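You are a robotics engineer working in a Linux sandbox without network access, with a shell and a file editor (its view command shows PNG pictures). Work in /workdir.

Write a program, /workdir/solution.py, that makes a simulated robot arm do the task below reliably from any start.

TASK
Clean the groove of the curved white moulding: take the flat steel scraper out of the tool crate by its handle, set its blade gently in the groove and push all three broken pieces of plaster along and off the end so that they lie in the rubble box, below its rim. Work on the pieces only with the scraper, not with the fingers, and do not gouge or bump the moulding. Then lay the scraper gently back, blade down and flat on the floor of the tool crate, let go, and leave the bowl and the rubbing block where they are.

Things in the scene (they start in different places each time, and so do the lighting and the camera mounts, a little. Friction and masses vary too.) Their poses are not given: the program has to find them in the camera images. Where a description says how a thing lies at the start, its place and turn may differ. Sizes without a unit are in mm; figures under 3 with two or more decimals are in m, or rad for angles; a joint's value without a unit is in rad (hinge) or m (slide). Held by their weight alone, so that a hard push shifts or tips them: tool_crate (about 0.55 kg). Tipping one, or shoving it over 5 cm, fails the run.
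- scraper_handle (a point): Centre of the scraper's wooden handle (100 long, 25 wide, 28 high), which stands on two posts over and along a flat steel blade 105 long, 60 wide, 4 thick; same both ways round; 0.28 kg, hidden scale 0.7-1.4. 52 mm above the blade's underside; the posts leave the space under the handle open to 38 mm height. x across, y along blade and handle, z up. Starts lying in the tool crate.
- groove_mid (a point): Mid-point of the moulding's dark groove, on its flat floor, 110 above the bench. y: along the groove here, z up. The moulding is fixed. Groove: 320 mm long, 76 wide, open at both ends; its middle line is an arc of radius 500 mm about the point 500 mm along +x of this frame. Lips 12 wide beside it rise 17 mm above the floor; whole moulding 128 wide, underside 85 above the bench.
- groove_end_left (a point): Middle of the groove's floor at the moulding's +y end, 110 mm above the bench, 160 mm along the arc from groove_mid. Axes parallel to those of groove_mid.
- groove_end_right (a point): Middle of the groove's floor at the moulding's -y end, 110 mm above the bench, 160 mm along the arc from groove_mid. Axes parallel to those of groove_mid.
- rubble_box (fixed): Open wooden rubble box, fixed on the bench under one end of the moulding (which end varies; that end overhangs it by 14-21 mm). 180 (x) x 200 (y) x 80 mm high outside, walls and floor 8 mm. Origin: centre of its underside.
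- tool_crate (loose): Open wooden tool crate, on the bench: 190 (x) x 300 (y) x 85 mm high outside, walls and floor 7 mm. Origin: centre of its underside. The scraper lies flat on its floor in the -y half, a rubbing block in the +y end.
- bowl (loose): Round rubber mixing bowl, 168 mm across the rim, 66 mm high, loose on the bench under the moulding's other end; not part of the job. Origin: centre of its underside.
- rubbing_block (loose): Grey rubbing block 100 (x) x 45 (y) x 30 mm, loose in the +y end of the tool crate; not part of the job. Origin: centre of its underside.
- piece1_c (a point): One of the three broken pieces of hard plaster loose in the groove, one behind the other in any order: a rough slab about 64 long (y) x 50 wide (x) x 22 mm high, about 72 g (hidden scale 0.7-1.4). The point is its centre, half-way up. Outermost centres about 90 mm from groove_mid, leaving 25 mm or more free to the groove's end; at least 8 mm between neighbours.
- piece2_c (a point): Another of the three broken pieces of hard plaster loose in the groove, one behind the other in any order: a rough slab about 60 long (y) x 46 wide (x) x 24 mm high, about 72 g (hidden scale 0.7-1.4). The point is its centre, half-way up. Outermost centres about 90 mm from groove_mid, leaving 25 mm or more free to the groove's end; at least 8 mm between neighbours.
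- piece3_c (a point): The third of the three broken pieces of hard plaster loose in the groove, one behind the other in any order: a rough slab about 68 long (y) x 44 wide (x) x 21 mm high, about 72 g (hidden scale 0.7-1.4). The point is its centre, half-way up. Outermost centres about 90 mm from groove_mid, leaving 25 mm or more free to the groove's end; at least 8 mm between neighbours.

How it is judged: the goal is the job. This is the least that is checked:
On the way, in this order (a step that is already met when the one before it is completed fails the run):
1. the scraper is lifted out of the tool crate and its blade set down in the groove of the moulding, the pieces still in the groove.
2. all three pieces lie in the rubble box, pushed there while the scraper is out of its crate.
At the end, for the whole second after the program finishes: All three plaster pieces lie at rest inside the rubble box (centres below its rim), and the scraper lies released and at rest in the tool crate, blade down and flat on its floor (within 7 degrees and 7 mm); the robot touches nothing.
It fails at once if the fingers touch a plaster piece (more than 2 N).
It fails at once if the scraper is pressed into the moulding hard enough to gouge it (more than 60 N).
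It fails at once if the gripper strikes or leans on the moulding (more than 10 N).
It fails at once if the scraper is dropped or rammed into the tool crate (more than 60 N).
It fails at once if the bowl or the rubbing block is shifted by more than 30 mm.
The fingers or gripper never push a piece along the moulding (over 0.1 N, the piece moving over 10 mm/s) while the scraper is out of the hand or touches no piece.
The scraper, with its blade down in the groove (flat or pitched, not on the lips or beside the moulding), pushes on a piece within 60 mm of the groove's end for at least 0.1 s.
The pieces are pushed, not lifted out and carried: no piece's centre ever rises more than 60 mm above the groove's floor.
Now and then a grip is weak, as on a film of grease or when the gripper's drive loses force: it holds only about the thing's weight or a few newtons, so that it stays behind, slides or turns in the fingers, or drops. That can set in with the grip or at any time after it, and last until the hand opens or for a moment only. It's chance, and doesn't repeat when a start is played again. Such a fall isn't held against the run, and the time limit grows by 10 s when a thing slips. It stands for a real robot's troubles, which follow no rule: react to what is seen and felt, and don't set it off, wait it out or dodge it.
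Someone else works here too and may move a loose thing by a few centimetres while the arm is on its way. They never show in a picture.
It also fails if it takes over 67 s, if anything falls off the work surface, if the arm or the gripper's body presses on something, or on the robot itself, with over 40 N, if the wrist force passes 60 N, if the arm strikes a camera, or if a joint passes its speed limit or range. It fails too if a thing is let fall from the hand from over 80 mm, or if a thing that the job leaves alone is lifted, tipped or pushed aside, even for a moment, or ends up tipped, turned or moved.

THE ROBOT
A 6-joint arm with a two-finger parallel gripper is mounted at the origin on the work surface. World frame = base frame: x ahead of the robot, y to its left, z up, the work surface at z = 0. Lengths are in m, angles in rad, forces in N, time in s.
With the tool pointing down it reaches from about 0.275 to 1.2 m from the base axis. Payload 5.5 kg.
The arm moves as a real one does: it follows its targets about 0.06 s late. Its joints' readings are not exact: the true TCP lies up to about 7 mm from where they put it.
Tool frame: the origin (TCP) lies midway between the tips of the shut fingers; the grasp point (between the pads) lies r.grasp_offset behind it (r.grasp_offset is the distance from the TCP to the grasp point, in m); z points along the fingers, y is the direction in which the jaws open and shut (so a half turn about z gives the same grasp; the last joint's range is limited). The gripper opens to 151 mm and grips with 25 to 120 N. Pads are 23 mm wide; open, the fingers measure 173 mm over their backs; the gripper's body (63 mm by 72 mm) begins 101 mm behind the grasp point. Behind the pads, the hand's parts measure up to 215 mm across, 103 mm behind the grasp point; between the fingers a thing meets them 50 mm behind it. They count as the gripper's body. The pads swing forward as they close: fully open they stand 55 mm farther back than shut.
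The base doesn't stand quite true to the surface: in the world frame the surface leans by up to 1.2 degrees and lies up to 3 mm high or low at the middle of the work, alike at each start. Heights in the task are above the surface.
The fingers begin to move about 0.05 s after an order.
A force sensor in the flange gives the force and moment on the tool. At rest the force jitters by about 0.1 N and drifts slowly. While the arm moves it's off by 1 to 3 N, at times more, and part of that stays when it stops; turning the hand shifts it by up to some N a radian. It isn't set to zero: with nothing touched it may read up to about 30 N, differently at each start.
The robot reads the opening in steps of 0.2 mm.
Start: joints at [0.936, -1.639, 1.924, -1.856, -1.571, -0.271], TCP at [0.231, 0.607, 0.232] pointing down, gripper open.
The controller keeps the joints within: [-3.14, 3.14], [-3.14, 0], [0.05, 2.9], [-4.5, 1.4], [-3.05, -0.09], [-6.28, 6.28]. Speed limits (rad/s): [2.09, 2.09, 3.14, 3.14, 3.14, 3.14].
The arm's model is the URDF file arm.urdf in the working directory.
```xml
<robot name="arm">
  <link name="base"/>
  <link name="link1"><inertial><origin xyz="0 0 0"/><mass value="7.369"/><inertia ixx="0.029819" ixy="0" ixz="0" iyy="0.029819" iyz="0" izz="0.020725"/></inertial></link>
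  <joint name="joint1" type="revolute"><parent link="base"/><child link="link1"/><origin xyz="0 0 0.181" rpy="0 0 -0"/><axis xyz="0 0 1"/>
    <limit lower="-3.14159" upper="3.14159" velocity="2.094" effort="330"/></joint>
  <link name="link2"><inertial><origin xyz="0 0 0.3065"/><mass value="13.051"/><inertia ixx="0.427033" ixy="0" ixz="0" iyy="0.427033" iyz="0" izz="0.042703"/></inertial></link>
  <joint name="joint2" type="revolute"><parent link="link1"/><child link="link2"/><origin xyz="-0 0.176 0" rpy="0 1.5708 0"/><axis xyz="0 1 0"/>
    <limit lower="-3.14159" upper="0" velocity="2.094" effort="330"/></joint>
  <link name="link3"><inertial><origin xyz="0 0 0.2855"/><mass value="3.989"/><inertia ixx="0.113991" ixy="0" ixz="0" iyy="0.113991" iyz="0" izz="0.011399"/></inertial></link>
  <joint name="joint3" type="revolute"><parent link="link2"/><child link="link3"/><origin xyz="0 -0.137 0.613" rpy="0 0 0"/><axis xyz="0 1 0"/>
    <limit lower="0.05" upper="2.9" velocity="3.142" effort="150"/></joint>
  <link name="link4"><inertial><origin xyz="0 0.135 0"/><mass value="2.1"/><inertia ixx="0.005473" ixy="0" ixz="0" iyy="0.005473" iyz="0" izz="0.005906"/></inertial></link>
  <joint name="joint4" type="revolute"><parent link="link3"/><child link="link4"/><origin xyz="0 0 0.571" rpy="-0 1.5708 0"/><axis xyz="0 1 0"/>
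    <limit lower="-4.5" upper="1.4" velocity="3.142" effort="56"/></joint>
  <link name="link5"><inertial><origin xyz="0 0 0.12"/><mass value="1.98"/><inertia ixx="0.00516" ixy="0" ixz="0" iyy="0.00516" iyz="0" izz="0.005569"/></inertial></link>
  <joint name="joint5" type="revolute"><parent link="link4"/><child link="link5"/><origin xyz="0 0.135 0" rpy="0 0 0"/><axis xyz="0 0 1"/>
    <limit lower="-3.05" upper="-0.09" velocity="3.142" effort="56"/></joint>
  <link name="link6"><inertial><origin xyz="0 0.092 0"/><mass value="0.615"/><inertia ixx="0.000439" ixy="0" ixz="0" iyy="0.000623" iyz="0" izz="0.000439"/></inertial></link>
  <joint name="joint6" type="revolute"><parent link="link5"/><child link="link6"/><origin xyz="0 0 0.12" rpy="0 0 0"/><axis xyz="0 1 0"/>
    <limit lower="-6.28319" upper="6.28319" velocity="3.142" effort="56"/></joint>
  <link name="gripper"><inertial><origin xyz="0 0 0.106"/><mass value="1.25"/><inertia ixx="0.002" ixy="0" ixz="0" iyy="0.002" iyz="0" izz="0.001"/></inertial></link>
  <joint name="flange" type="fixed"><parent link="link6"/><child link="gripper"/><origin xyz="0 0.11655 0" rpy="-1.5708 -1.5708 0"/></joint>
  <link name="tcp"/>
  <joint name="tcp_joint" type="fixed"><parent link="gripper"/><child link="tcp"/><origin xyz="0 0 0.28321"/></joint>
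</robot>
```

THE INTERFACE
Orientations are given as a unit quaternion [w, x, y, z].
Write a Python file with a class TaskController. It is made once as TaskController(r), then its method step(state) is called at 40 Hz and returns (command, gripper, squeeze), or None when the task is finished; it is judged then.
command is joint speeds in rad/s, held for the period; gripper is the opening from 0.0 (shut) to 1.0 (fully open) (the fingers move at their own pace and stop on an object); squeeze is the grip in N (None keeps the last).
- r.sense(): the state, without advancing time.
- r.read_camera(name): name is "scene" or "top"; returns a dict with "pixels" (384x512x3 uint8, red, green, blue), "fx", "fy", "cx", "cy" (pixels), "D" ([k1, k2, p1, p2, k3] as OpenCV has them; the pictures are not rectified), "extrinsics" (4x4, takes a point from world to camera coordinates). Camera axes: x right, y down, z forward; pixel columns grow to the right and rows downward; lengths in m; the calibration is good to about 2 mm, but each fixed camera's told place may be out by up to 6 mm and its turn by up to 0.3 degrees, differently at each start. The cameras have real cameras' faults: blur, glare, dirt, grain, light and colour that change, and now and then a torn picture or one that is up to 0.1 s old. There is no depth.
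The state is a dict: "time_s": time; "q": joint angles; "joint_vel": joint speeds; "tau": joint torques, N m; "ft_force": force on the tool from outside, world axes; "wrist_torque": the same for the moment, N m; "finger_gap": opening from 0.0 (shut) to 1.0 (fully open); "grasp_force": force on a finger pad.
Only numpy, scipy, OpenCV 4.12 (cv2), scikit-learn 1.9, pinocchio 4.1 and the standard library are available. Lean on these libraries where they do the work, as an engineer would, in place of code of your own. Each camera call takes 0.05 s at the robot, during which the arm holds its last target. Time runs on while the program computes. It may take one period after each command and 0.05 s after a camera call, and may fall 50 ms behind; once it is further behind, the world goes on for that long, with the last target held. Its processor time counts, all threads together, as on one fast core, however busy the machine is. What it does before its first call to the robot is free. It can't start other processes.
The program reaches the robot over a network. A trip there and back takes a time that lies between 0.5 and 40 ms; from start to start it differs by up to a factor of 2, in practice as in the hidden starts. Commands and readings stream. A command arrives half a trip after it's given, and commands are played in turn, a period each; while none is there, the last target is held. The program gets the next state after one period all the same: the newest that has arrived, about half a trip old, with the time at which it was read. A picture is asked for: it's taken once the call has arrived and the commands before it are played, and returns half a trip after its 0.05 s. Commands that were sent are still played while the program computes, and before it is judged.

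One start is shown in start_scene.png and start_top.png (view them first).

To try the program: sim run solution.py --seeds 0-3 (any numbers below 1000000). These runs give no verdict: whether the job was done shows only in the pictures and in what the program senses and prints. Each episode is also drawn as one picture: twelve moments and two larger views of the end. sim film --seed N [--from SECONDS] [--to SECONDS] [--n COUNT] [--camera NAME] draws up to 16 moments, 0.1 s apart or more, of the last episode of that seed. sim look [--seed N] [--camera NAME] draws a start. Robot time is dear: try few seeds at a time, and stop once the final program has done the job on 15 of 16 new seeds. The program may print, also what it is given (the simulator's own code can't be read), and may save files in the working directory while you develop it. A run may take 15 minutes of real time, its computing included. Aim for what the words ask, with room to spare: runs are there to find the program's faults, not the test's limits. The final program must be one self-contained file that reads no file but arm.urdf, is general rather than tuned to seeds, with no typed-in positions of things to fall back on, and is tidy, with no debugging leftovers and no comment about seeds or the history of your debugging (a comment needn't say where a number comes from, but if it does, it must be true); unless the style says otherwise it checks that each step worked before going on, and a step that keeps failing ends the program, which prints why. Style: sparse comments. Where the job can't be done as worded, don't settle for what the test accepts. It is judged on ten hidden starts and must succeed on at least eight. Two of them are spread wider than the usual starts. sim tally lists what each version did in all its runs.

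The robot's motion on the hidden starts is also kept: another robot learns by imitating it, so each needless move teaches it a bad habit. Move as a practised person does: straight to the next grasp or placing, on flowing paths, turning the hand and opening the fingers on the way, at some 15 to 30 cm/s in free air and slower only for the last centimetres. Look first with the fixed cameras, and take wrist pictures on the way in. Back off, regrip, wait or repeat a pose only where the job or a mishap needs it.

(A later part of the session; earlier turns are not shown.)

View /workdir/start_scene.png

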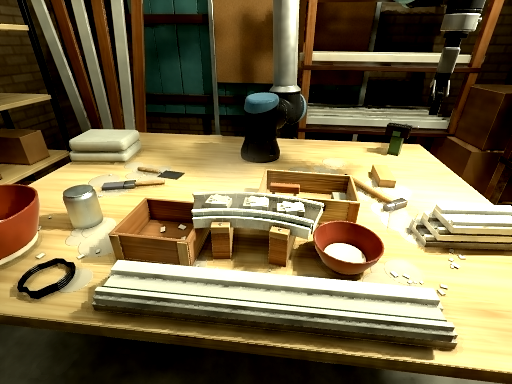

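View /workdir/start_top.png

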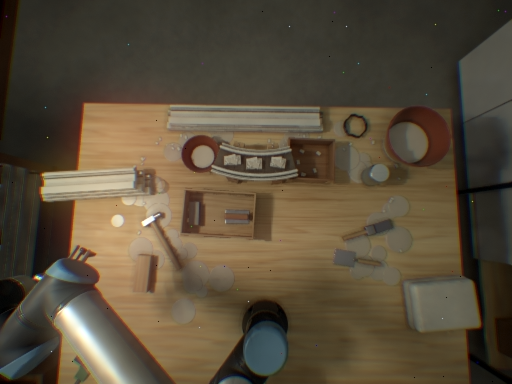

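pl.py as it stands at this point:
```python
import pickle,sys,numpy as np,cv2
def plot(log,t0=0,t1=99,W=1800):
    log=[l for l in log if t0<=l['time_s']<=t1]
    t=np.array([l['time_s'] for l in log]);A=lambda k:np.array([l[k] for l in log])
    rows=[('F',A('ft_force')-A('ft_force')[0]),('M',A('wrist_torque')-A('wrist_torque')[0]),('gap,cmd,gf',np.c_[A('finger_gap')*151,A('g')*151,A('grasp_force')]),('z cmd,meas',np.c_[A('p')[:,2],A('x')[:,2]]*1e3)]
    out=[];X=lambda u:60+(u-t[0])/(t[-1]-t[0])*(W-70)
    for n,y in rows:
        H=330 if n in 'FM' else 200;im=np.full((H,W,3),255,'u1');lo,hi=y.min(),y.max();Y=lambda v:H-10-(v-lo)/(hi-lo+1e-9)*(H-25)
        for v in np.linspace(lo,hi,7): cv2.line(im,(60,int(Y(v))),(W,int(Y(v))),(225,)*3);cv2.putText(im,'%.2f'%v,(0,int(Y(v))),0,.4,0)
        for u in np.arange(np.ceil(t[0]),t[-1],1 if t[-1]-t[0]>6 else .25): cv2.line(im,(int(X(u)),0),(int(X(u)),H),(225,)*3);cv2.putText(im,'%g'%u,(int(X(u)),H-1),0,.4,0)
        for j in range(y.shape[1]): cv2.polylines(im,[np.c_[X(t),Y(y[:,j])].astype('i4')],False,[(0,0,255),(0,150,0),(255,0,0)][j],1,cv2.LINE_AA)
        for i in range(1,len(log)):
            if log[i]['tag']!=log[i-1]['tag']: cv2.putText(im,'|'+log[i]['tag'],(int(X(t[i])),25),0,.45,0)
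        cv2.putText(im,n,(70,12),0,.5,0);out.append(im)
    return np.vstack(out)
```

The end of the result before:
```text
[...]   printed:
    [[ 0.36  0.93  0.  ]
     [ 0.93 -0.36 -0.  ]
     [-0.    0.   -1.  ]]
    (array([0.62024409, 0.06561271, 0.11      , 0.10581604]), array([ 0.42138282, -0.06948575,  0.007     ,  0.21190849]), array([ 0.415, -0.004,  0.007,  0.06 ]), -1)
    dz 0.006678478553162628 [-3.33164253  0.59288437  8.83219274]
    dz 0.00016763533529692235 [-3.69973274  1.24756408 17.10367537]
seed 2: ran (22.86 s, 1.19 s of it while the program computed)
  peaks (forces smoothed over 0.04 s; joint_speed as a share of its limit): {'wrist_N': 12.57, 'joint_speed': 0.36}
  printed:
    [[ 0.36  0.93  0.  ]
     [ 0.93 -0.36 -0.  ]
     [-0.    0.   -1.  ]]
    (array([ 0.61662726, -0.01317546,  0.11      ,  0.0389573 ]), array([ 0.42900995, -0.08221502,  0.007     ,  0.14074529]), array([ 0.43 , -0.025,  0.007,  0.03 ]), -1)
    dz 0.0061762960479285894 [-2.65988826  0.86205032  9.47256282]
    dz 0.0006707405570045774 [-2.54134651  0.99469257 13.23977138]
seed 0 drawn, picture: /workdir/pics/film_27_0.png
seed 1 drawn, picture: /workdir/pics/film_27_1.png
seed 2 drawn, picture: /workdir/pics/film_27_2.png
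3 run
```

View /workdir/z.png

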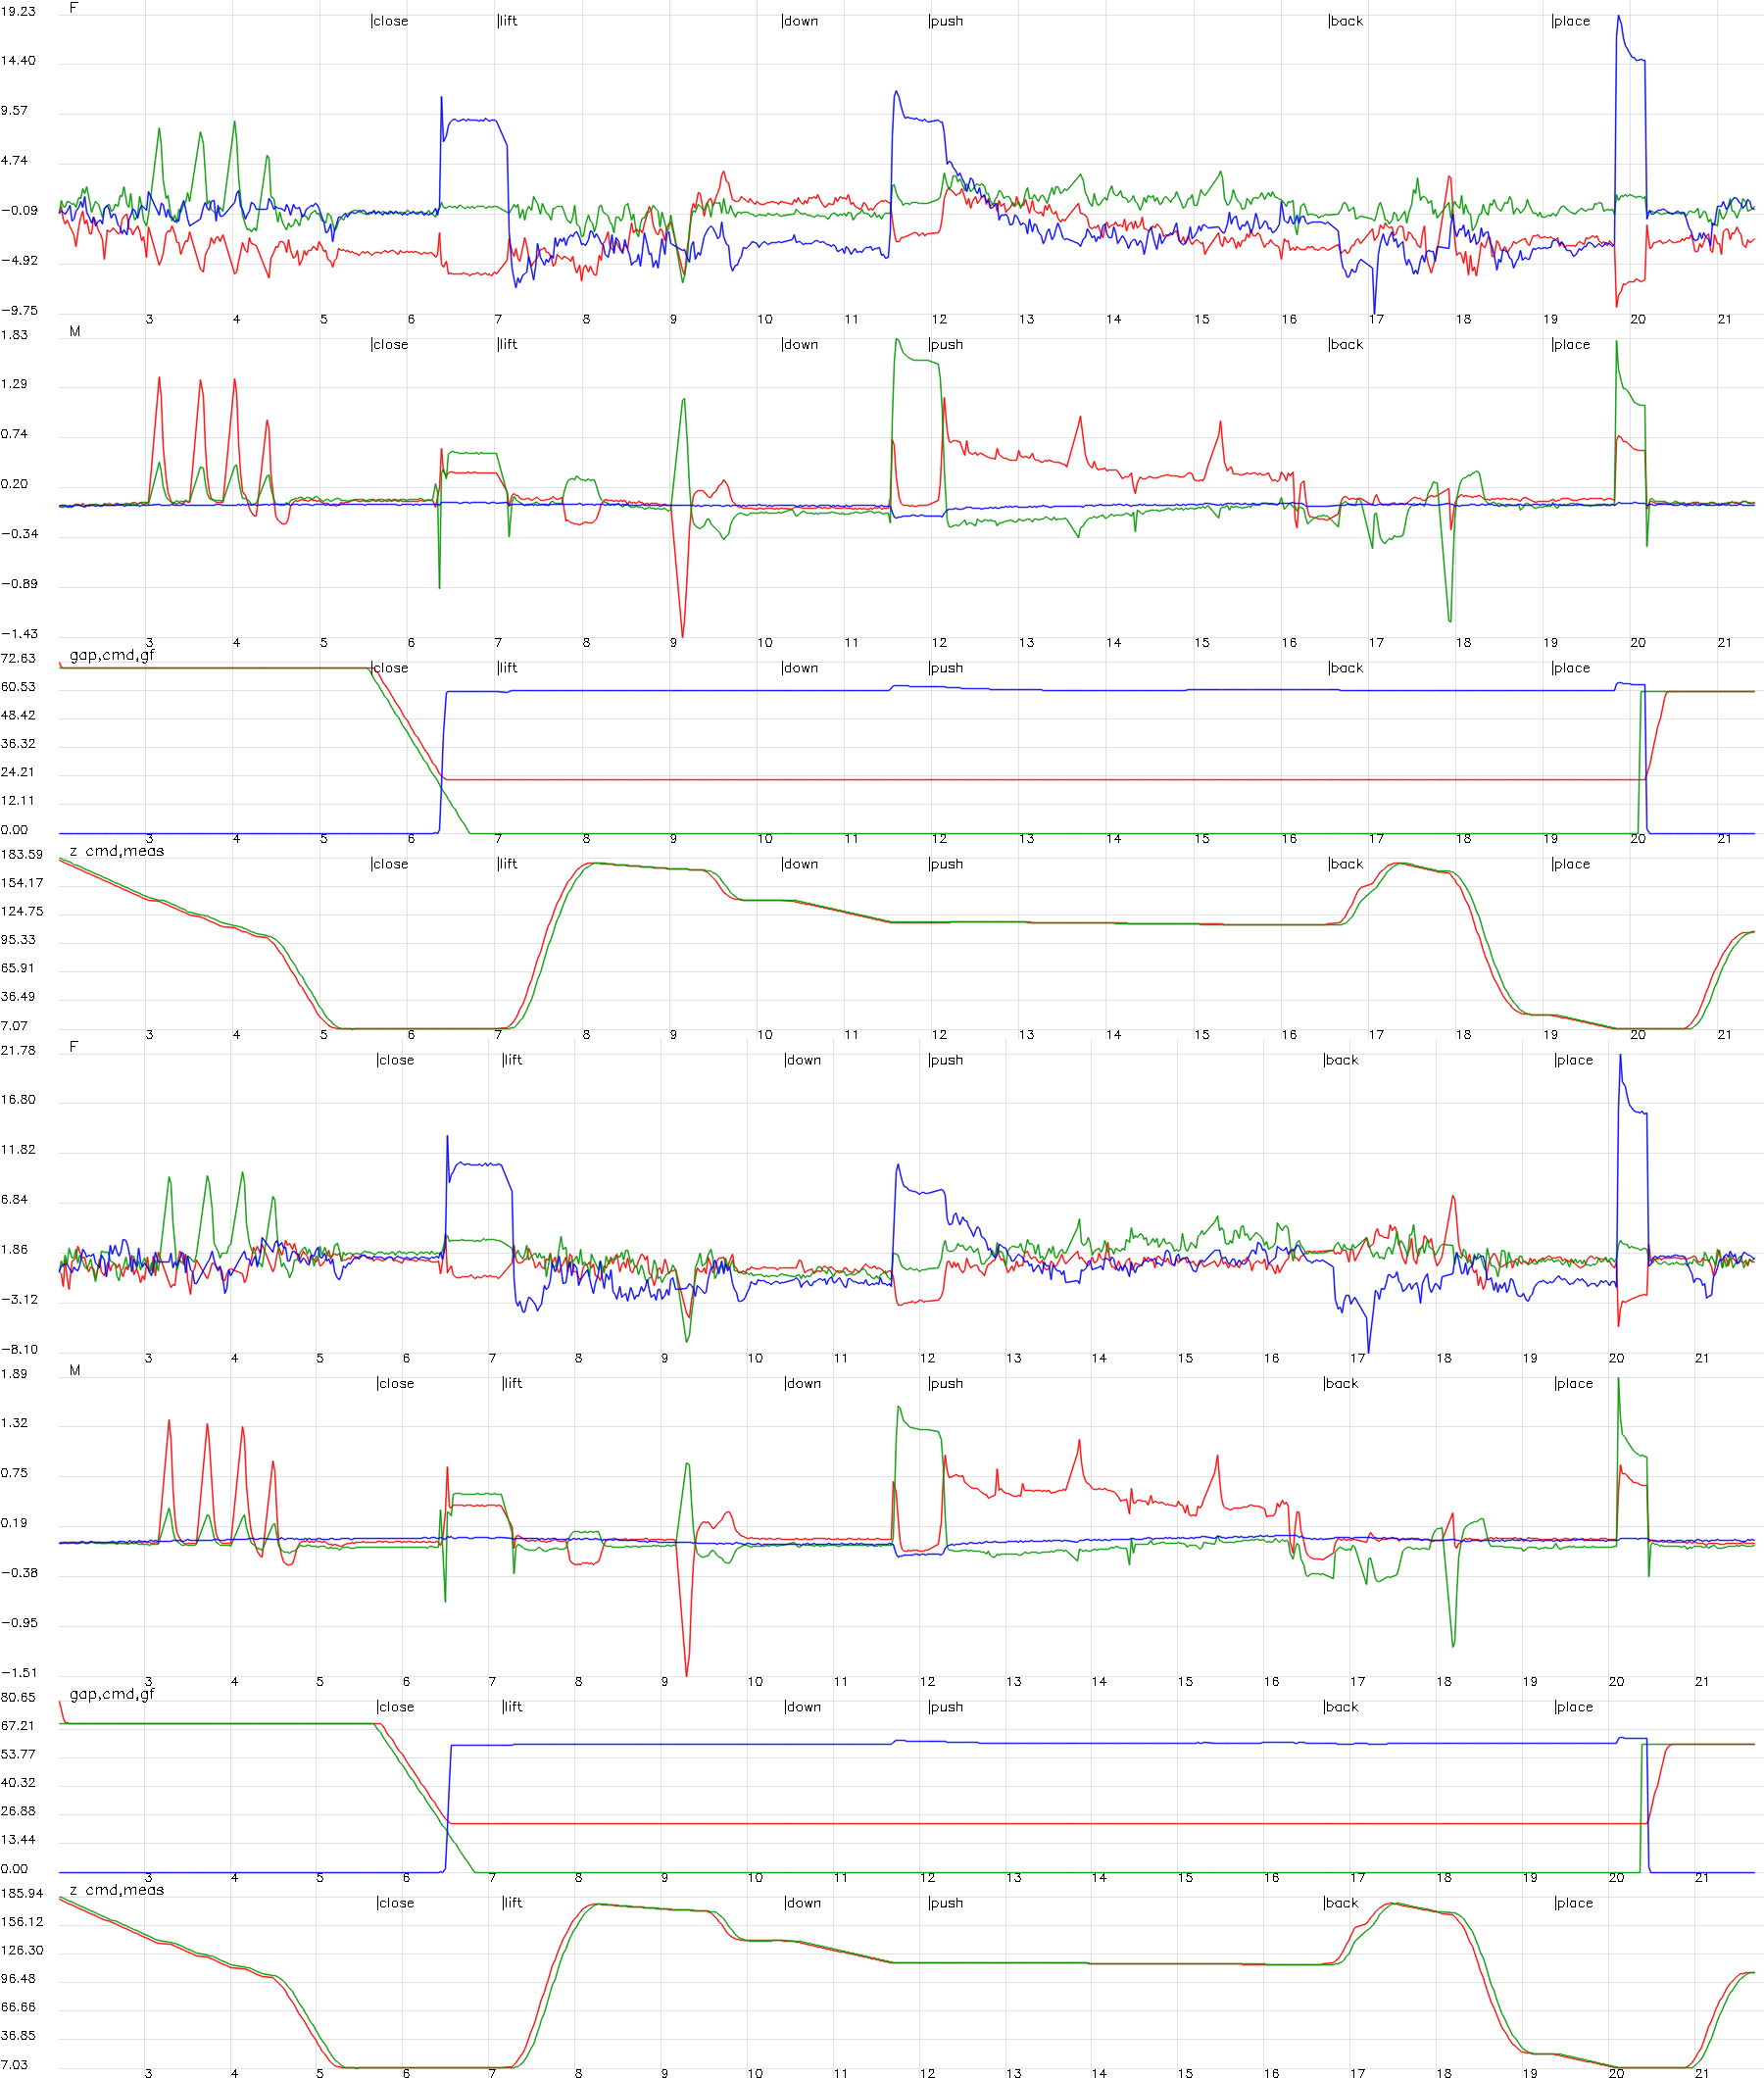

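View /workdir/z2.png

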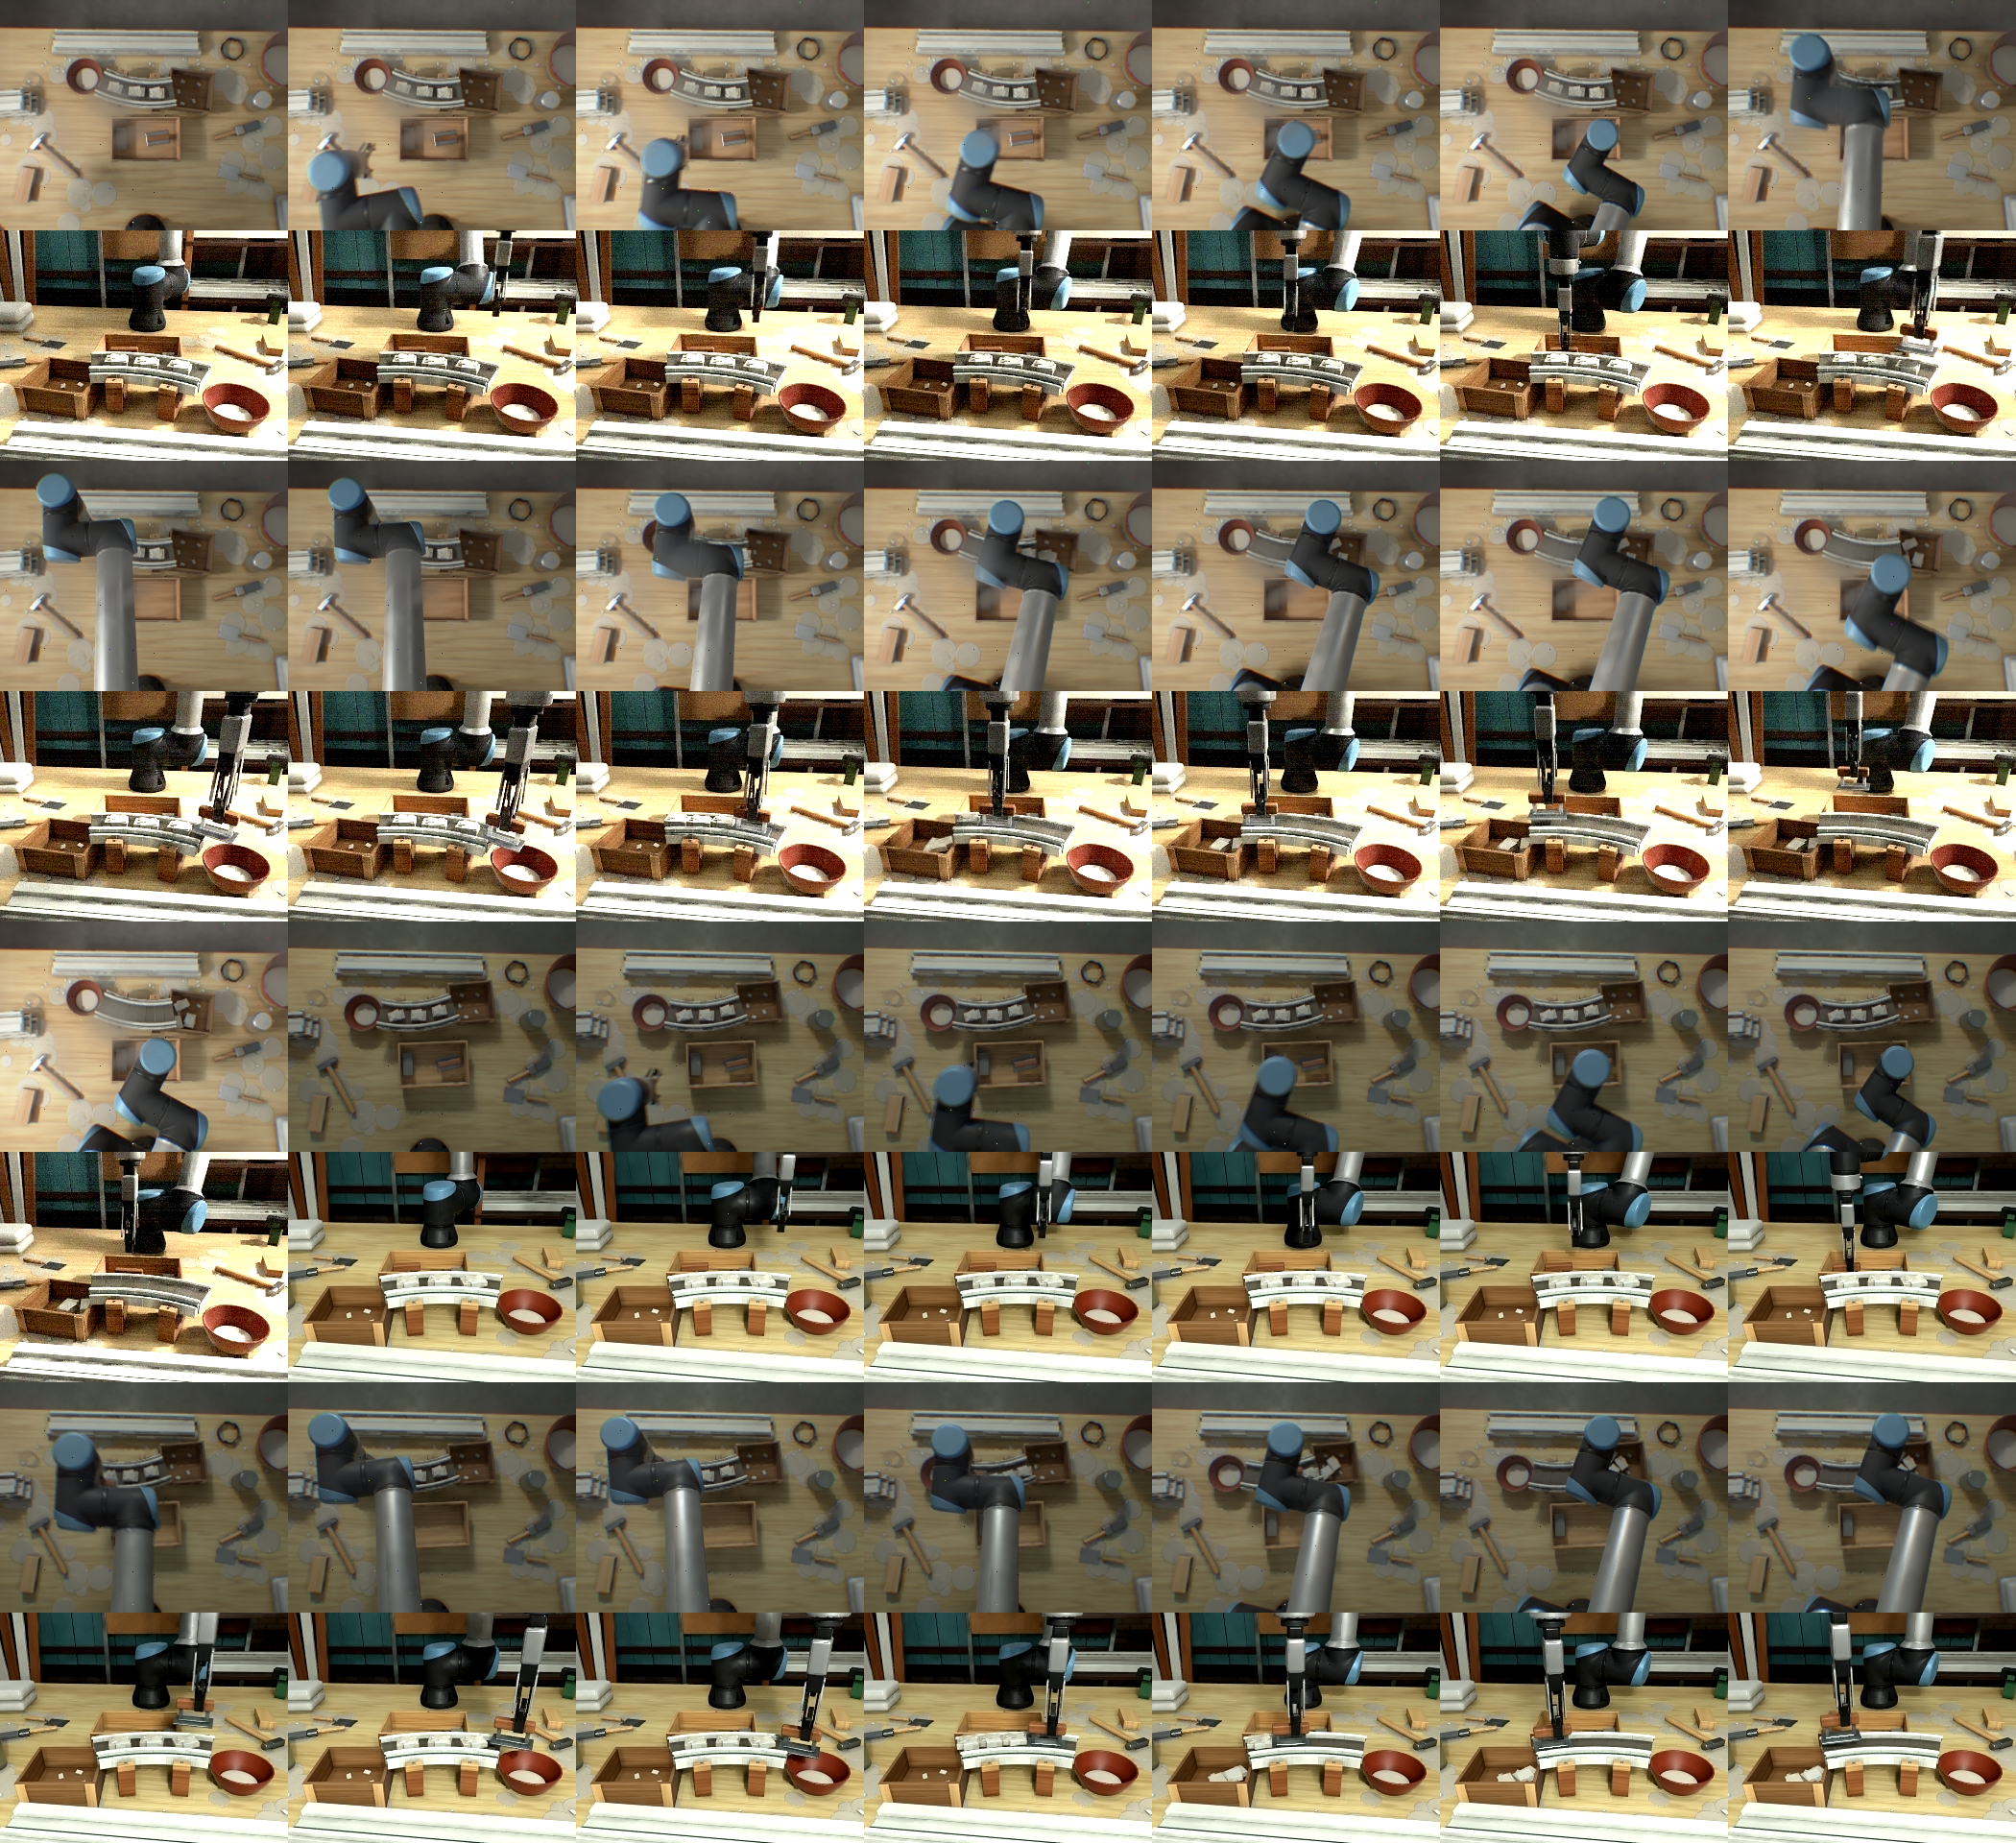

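```bash
cd /workdir; python3 -c "
from pl import *;import glob
np.set_printoptions(precision=3,suppress=True,linewidth=200)
R=[pickle.load(open(f,'rb')) for f in sorted(glob.glob('data/r*.pkl'))]
for log,_,info in R:
  c=[l for l in log if l['tag']=='close']
  for l in c[22:38]: print(round(l['time_s'],3),round(l['finger_gap']*151,1),round(l['grasp_force'],2),l['wrist_torque']-c[0]['wrist_torque'],l['ft_force']-c[0]['ft_force'])
  c=[l for l in log if l['tag']=='push'];f0=[l for l in log if l['tag']=='down'][0]
  for l in c[::15]: print(l['x']*1e3,l['p'][2]*1e3,l['ft_force']-f0['ft_force'],l['wrist_torque']-f0['wrist_torque'],round(l['grasp_force']-f0['grasp_force'],3))
  print([round(l['grasp_force'],2) for l in log if l['tag']=='lift'][::4])
ims=[cv2.resize(r[1][j][4]['pixels'][130:270,100:400,::-1],None,fx=2.2,fy=2.2,interpolation=cv2.INTER_CUBIC) for j in (7,8,10,11,12) for r in R]
cv2.imwrite('z2.png',np.vstack([np.hstack(ims[i:i+3]) for i in range(0,len(ims),3)]))"
```

View /workdir/pics/film_27_2.png

View /workdir/z2.png

```text
6.117 40.4 0.0 [0.    0.005 0.004] [ 0.038  0.15  -0.238]
6.142 38.8 0.0 [ 0.002  0.012 -0.003] [ 0.027  0.17  -0.052]
6.167 37.4 0.0 [0.002 0.011 0.005] [-0.142  0.214  0.022]
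6.192 35.8 0.0 [ 0.001 -0.001 -0.002] [ 0.041  0.097 -0.343]
6.217 34.3 0.0 [ 0.008 -0.001  0.003] [ 0.002  0.082 -0.107]
6.242 32.9 0.0 [ 0.006  0.003 -0.001] [-0.042  0.394 -0.269]
6.267 31.3 0.0 [ 0.003 -0.001 -0.001] [ 0.117 -0.064 -0.146]
6.292 29.9 0.0 [ 0.002  0.004 -0.001] [ 0.029 -0.03  -0.115]
6.317 28.3 0.28 [-0.064  0.179  0.002] [-0.371 -0.281  0.372]
6.342 26.9 0.0 [ 0.043  0.078 -0.003] [-0.119  0.36  -0.303]
6.367 25.3 1.64 [ 0.144 -0.972 -0.01 ] [1.988 0.51  0.535]
6.392 24.4 20.06 [0.578 0.298 0.025] [-1.055  1.11  11.229]
6.417 23.4 42.27 [0.315 0.339 0.022] [-1.361  0.647  6.801]
6.442 22.6 59.66 [0.269 0.227 0.025] [-0.796  0.568  7.42 ]
6.467 22.6 59.89 [0.307 0.5   0.022] [-2.001  0.708  8.391]
6.492 22.6 59.88 [0.316 0.515 0.023] [-1.888  0.716  8.749]
[685.453 226.564 117.266] 116.73375525821092 [-3.074  1.212 11.647] [ 0.029  1.666 -0.115] 1.805
[678.059 212.174 117.546] 117.17711049458309 [0.291 2.831 5.605] [ 0.607 -0.11  -0.022] 0.839
[665.214 184.921 117.302] 117.20119668602266 [-0.454  2.288  2.609] [ 0.562 -0.102 -0.02 ] 0.427
[654.175 157.053 116.929] 116.97725504299603 [-0.804  2.029  1.83 ] [ 0.538 -0.066 -0.007] 0.207
[644.891 128.582 116.493] 116.62013588099471 [-1.601  2.383  0.33 ] [ 0.452 -0.059 -0.003] 0.075
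[637.373  99.629 116.076] 116.24206542105611 [-2.555  2.209  0.501] [ 0.414 -0.027  0.   ] 0.034
[631.597  70.261 115.619] 115.82128235007823 [-1.466  1.048 -0.085] [ 0.325 -0.006  0.004] 0.114
[627.686  40.614 115.263] 115.41729855744984 [-2.939  1.786  1.453] [0.35  0.042 0.002] 0.117
[625.365  10.774 114.979] 115.06532876665317 [-4.512  2.304  1.409] [0.458 0.085 0.023] 0.403
[624.635 -19.124 114.738] 114.80864774229612 [-3.48   1.459  1.602] [0.375 0.074 0.018] 0.372
[625.834 -49.029 114.489] 114.55573245599594 [-5.556  1.551  3.994] [0.391 0.172 0.03 ] 0.491
[626.917 -62.995 114.422] 114.5000057547429 [-4.646  0.063  1.975] [-0.105 -0.047 -0.012] 0.263
[59.88, 60.33, 60.34, 60.35, 60.38, 60.39, 60.41, 60.42, 60.42, 60.42, 60.42, 60.42, 60.4, 60.4, 60.4, 60.4, 60.4, 60.4, 60.39, 60.39, 60.44, 60.45, 60.44, 60.44, 60.45, 60.44, 60.43, 60.43, 60.43, 60.43, 60.43]
6.242 40.4 0.0 [ 0.01  -0.     0.007] [-0.081  0.064 -0.012]
6.267 38.8 0.0 [0.004 0.001 0.005] [-0.225  0.178 -0.083]
6.292 37.4 0.0 [-0.001 -0.005 -0.   ] [-0.092  0.233 -0.083]
6.317 35.8 0.0 [0.006 0.009 0.001] [-0.215  0.058 -0.198]
6.342 34.3 0.0 [0.001 0.01  0.004] [-0.293  0.318 -0.036]
6.367 32.9 0.0 [0.005 0.003 0.004] [-0.267 -0.002 -0.129]
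6.392 31.3 0.0 [0.01  0.007 0.002] [-0.237  0.147  0.066]
6.417 29.9 0.0 [0.005 0.008 0.002] [-0.176  0.086 -0.044]
6.442 28.3 0.34 [-0.035  0.423  0.006] [-1.49   0.008  0.456]
6.467 26.9 0.0 [0.026 0.048 0.001] [-0.3    0.39  -0.202]
6.492 25.3 1.79 [ 0.335 -0.626 -0.012] [2.564 1.462 1.13 ]
6.517 24.4 20.05 [0.859 0.404 0.016] [-1.375  1.865 12.174]
6.542 23.4 41.91 [0.399 0.393 0.011] [-0.923  1.257  7.422]
6.567 22.6 59.59 [0.386 0.361 0.015] [-0.625  1.401  8.249]
6.592 22.6 59.8 [ 0.419  0.605 -0.   ] [-1.595  1.417  8.519]
6.617 22.6 59.79 [0.427 0.617 0.002] [-1.815  1.358  9.217]
[638.328 255.9   117.14 ] 116.71471999872472 [-3.332  0.593  8.832] [-0.123  1.322 -0.118] 1.367
[634.218 240.284 117.376] 117.0460858233309 [0.364 2.785 5.579] [ 0.612 -0.068  0.006] 0.692
[627.585 210.961 117.197] 117.05134093151396 [0.755 2.403 3.692] [ 0.576 -0.098  0.023] 0.325
[622.811 181.402 116.92 ] 116.8667804383679 [1.055 2.971 1.028] [ 0.543 -0.081  0.031] 0.179
[619.89  151.629 116.576] 116.55158510735536 [ 0.369  2.185 -0.038] [ 0.552 -0.06   0.044] 0.133
[618.795 121.751 116.25 ] 116.25930335639373 [2.514 2.282 2.306] [ 0.556 -0.039  0.045] 0.134
[619.539  91.82  116.035] 115.98521341322777 [0.34  4.105 1.58 ] [0.445 0.011 0.058] 0.39
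[622.038  62.008 115.822] 115.78731392999119 [0.251 3.019 1.899] [0.392 0.024 0.07 ] 0.406
[626.345  32.391 115.63 ] 115.5614493051446 [0.125 4.025 1.983] [0.455 0.031 0.092] 0.634
[632.416   3.094 115.48 ] 115.37177742388424 [0.709 3.905 1.815] [0.366 0.056 0.08 ] 0.509
[640.224 -25.811 115.343] 115.24671243783705 [0.264 5.187 3.562] [0.409 0.053 0.1  ] 0.682
[644.506 -39.201 115.331] 115.2265407441645 [1.658 2.391 2.133] [-0.197 -0.337  0.063] 0.421
[59.79, 60.24, 60.25, 60.25, 60.27, 60.28, 60.29, 60.29, 60.29, 60.29, 60.29, 60.29, 60.28, 60.27, 60.27, 60.27, 60.27, 60.27, 60.27, 60.27, 60.31, 60.32, 60.32, 60.31, 60.31, 60.31, 60.3, 60.3, 60.3, 60.3, 60.3]
6.233 40.4 0.0 [ 0.009 -0.002 -0.002] [ 0.103  0.155 -0.081]
6.258 38.8 0.0 [ 0.006 -0.003 -0.01 ] [0.262 0.058 0.043]
6.283 37.4 0.0 [ 0.003 -0.001 -0.008] [ 0.005  0.234 -0.085]
6.308 35.8 0.0 [ 0.005  0.004 -0.007] [-0.062  0.304 -0.117]
6.333 34.3 0.0 [ 0.003 -0.001 -0.012] [ 0.153  0.08  -0.117]
6.358 32.9 0.0 [ 0.057  0.074 -0.003] [-0.418  0.452 -0.245]
6.383 31.3 0.0 [ 0.022 -0.02  -0.01 ] [ 0.016  0.274 -0.067]
6.408 29.9 0.0 [ 0.062  0.052 -0.007] [-0.208  0.378 -0.337]
6.433 28.3 0.0 [0.048 0.019 0.001] [ 0.033  0.394 -0.067]
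6.458 26.9 0.0 [ 0.051  0.016 -0.003] [-0.238  0.454 -0.068]
6.483 25.3 1.72 [ 0.143 -0.867 -0.021] [1.987 0.941 0.875]
6.508 24.4 20.08 [0.568 0.31  0.008] [-1.206  1.022 11.316]
6.533 23.4 41.89 [0.392 0.404 0.018] [-0.457  0.42   7.428]
6.558 22.6 59.61 [0.348 0.352 0.012] [-0.641  0.39   8.051]
6.583 22.6 59.84 [0.403 0.676 0.004] [-2.158  0.669  8.538]
6.608 22.6 59.82 [0.422 0.688 0.01 ] [-2.383  0.729  9.145]
[647.276 175.446 116.48 ] 116.21734026911426 [-2.66   0.862  9.473] [-0.006  1.303 -0.115] 1.385
[642.114 160.125 116.715] 116.5450569295657 [0.353 2.123 5.589] [ 0.507 -0.028 -0.003] 0.808
[633.535 131.349 116.527] 116.54290947093641 [0.717 2.334 3.148] [ 0.519 -0.077  0.007] 0.301
[626.769 102.189 116.191] 116.3419271873388 [0.862 1.834 2.057] [ 0.471 -0.067  0.015] 0.141
[621.858  72.69  115.827] 116.01324854344685 [-0.177  2.27   0.844] [ 0.426 -0.011  0.011] 0.126
[618.758  42.958 115.479] 115.67922854858874 [-0.323  1.414  1.087] [0.373 0.005 0.021] 0.093
[617.489  13.042 115.174] 115.36521031216301 [0.392 1.787 2.34 ] [0.426 0.085 0.033] 0.447
[617.993 -16.858 114.94 ] 115.13432276400084 [-0.643  2.829  2.343] [0.226 0.091 0.023] 0.267
[620.317 -46.685 114.738] 114.91113882520145 [-0.211  2.469  2.856] [0.164 0.149 0.037] 0.376
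[624.404 -76.306 114.591] 114.74815448018227 [-0.093  1.804  2.604] [0.136 0.103 0.031] 0.303
[ 630.252 -105.672  114.431] 114.58805804318341 [-0.34   0.598  1.692] [-0.15   0.098  0.036] 0.23
[ 633.65  -119.305  114.425] 114.54695600972033 [1.077 0.662 1.676] [-0.384 -0.135  0.012] 0.22
[59.82, 60.36, 60.38, 60.38, 60.41, 60.42, 60.45, 60.45, 60.45, 60.45, 60.45, 60.45, 60.43, 60.42, 60.42, 60.41, 60.41, 60.41, 60.47, 60.51, 60.51, 60.49, 60.49, 60.5, 60.47, 60.47, 60.47, 60.47, 60.47]
```

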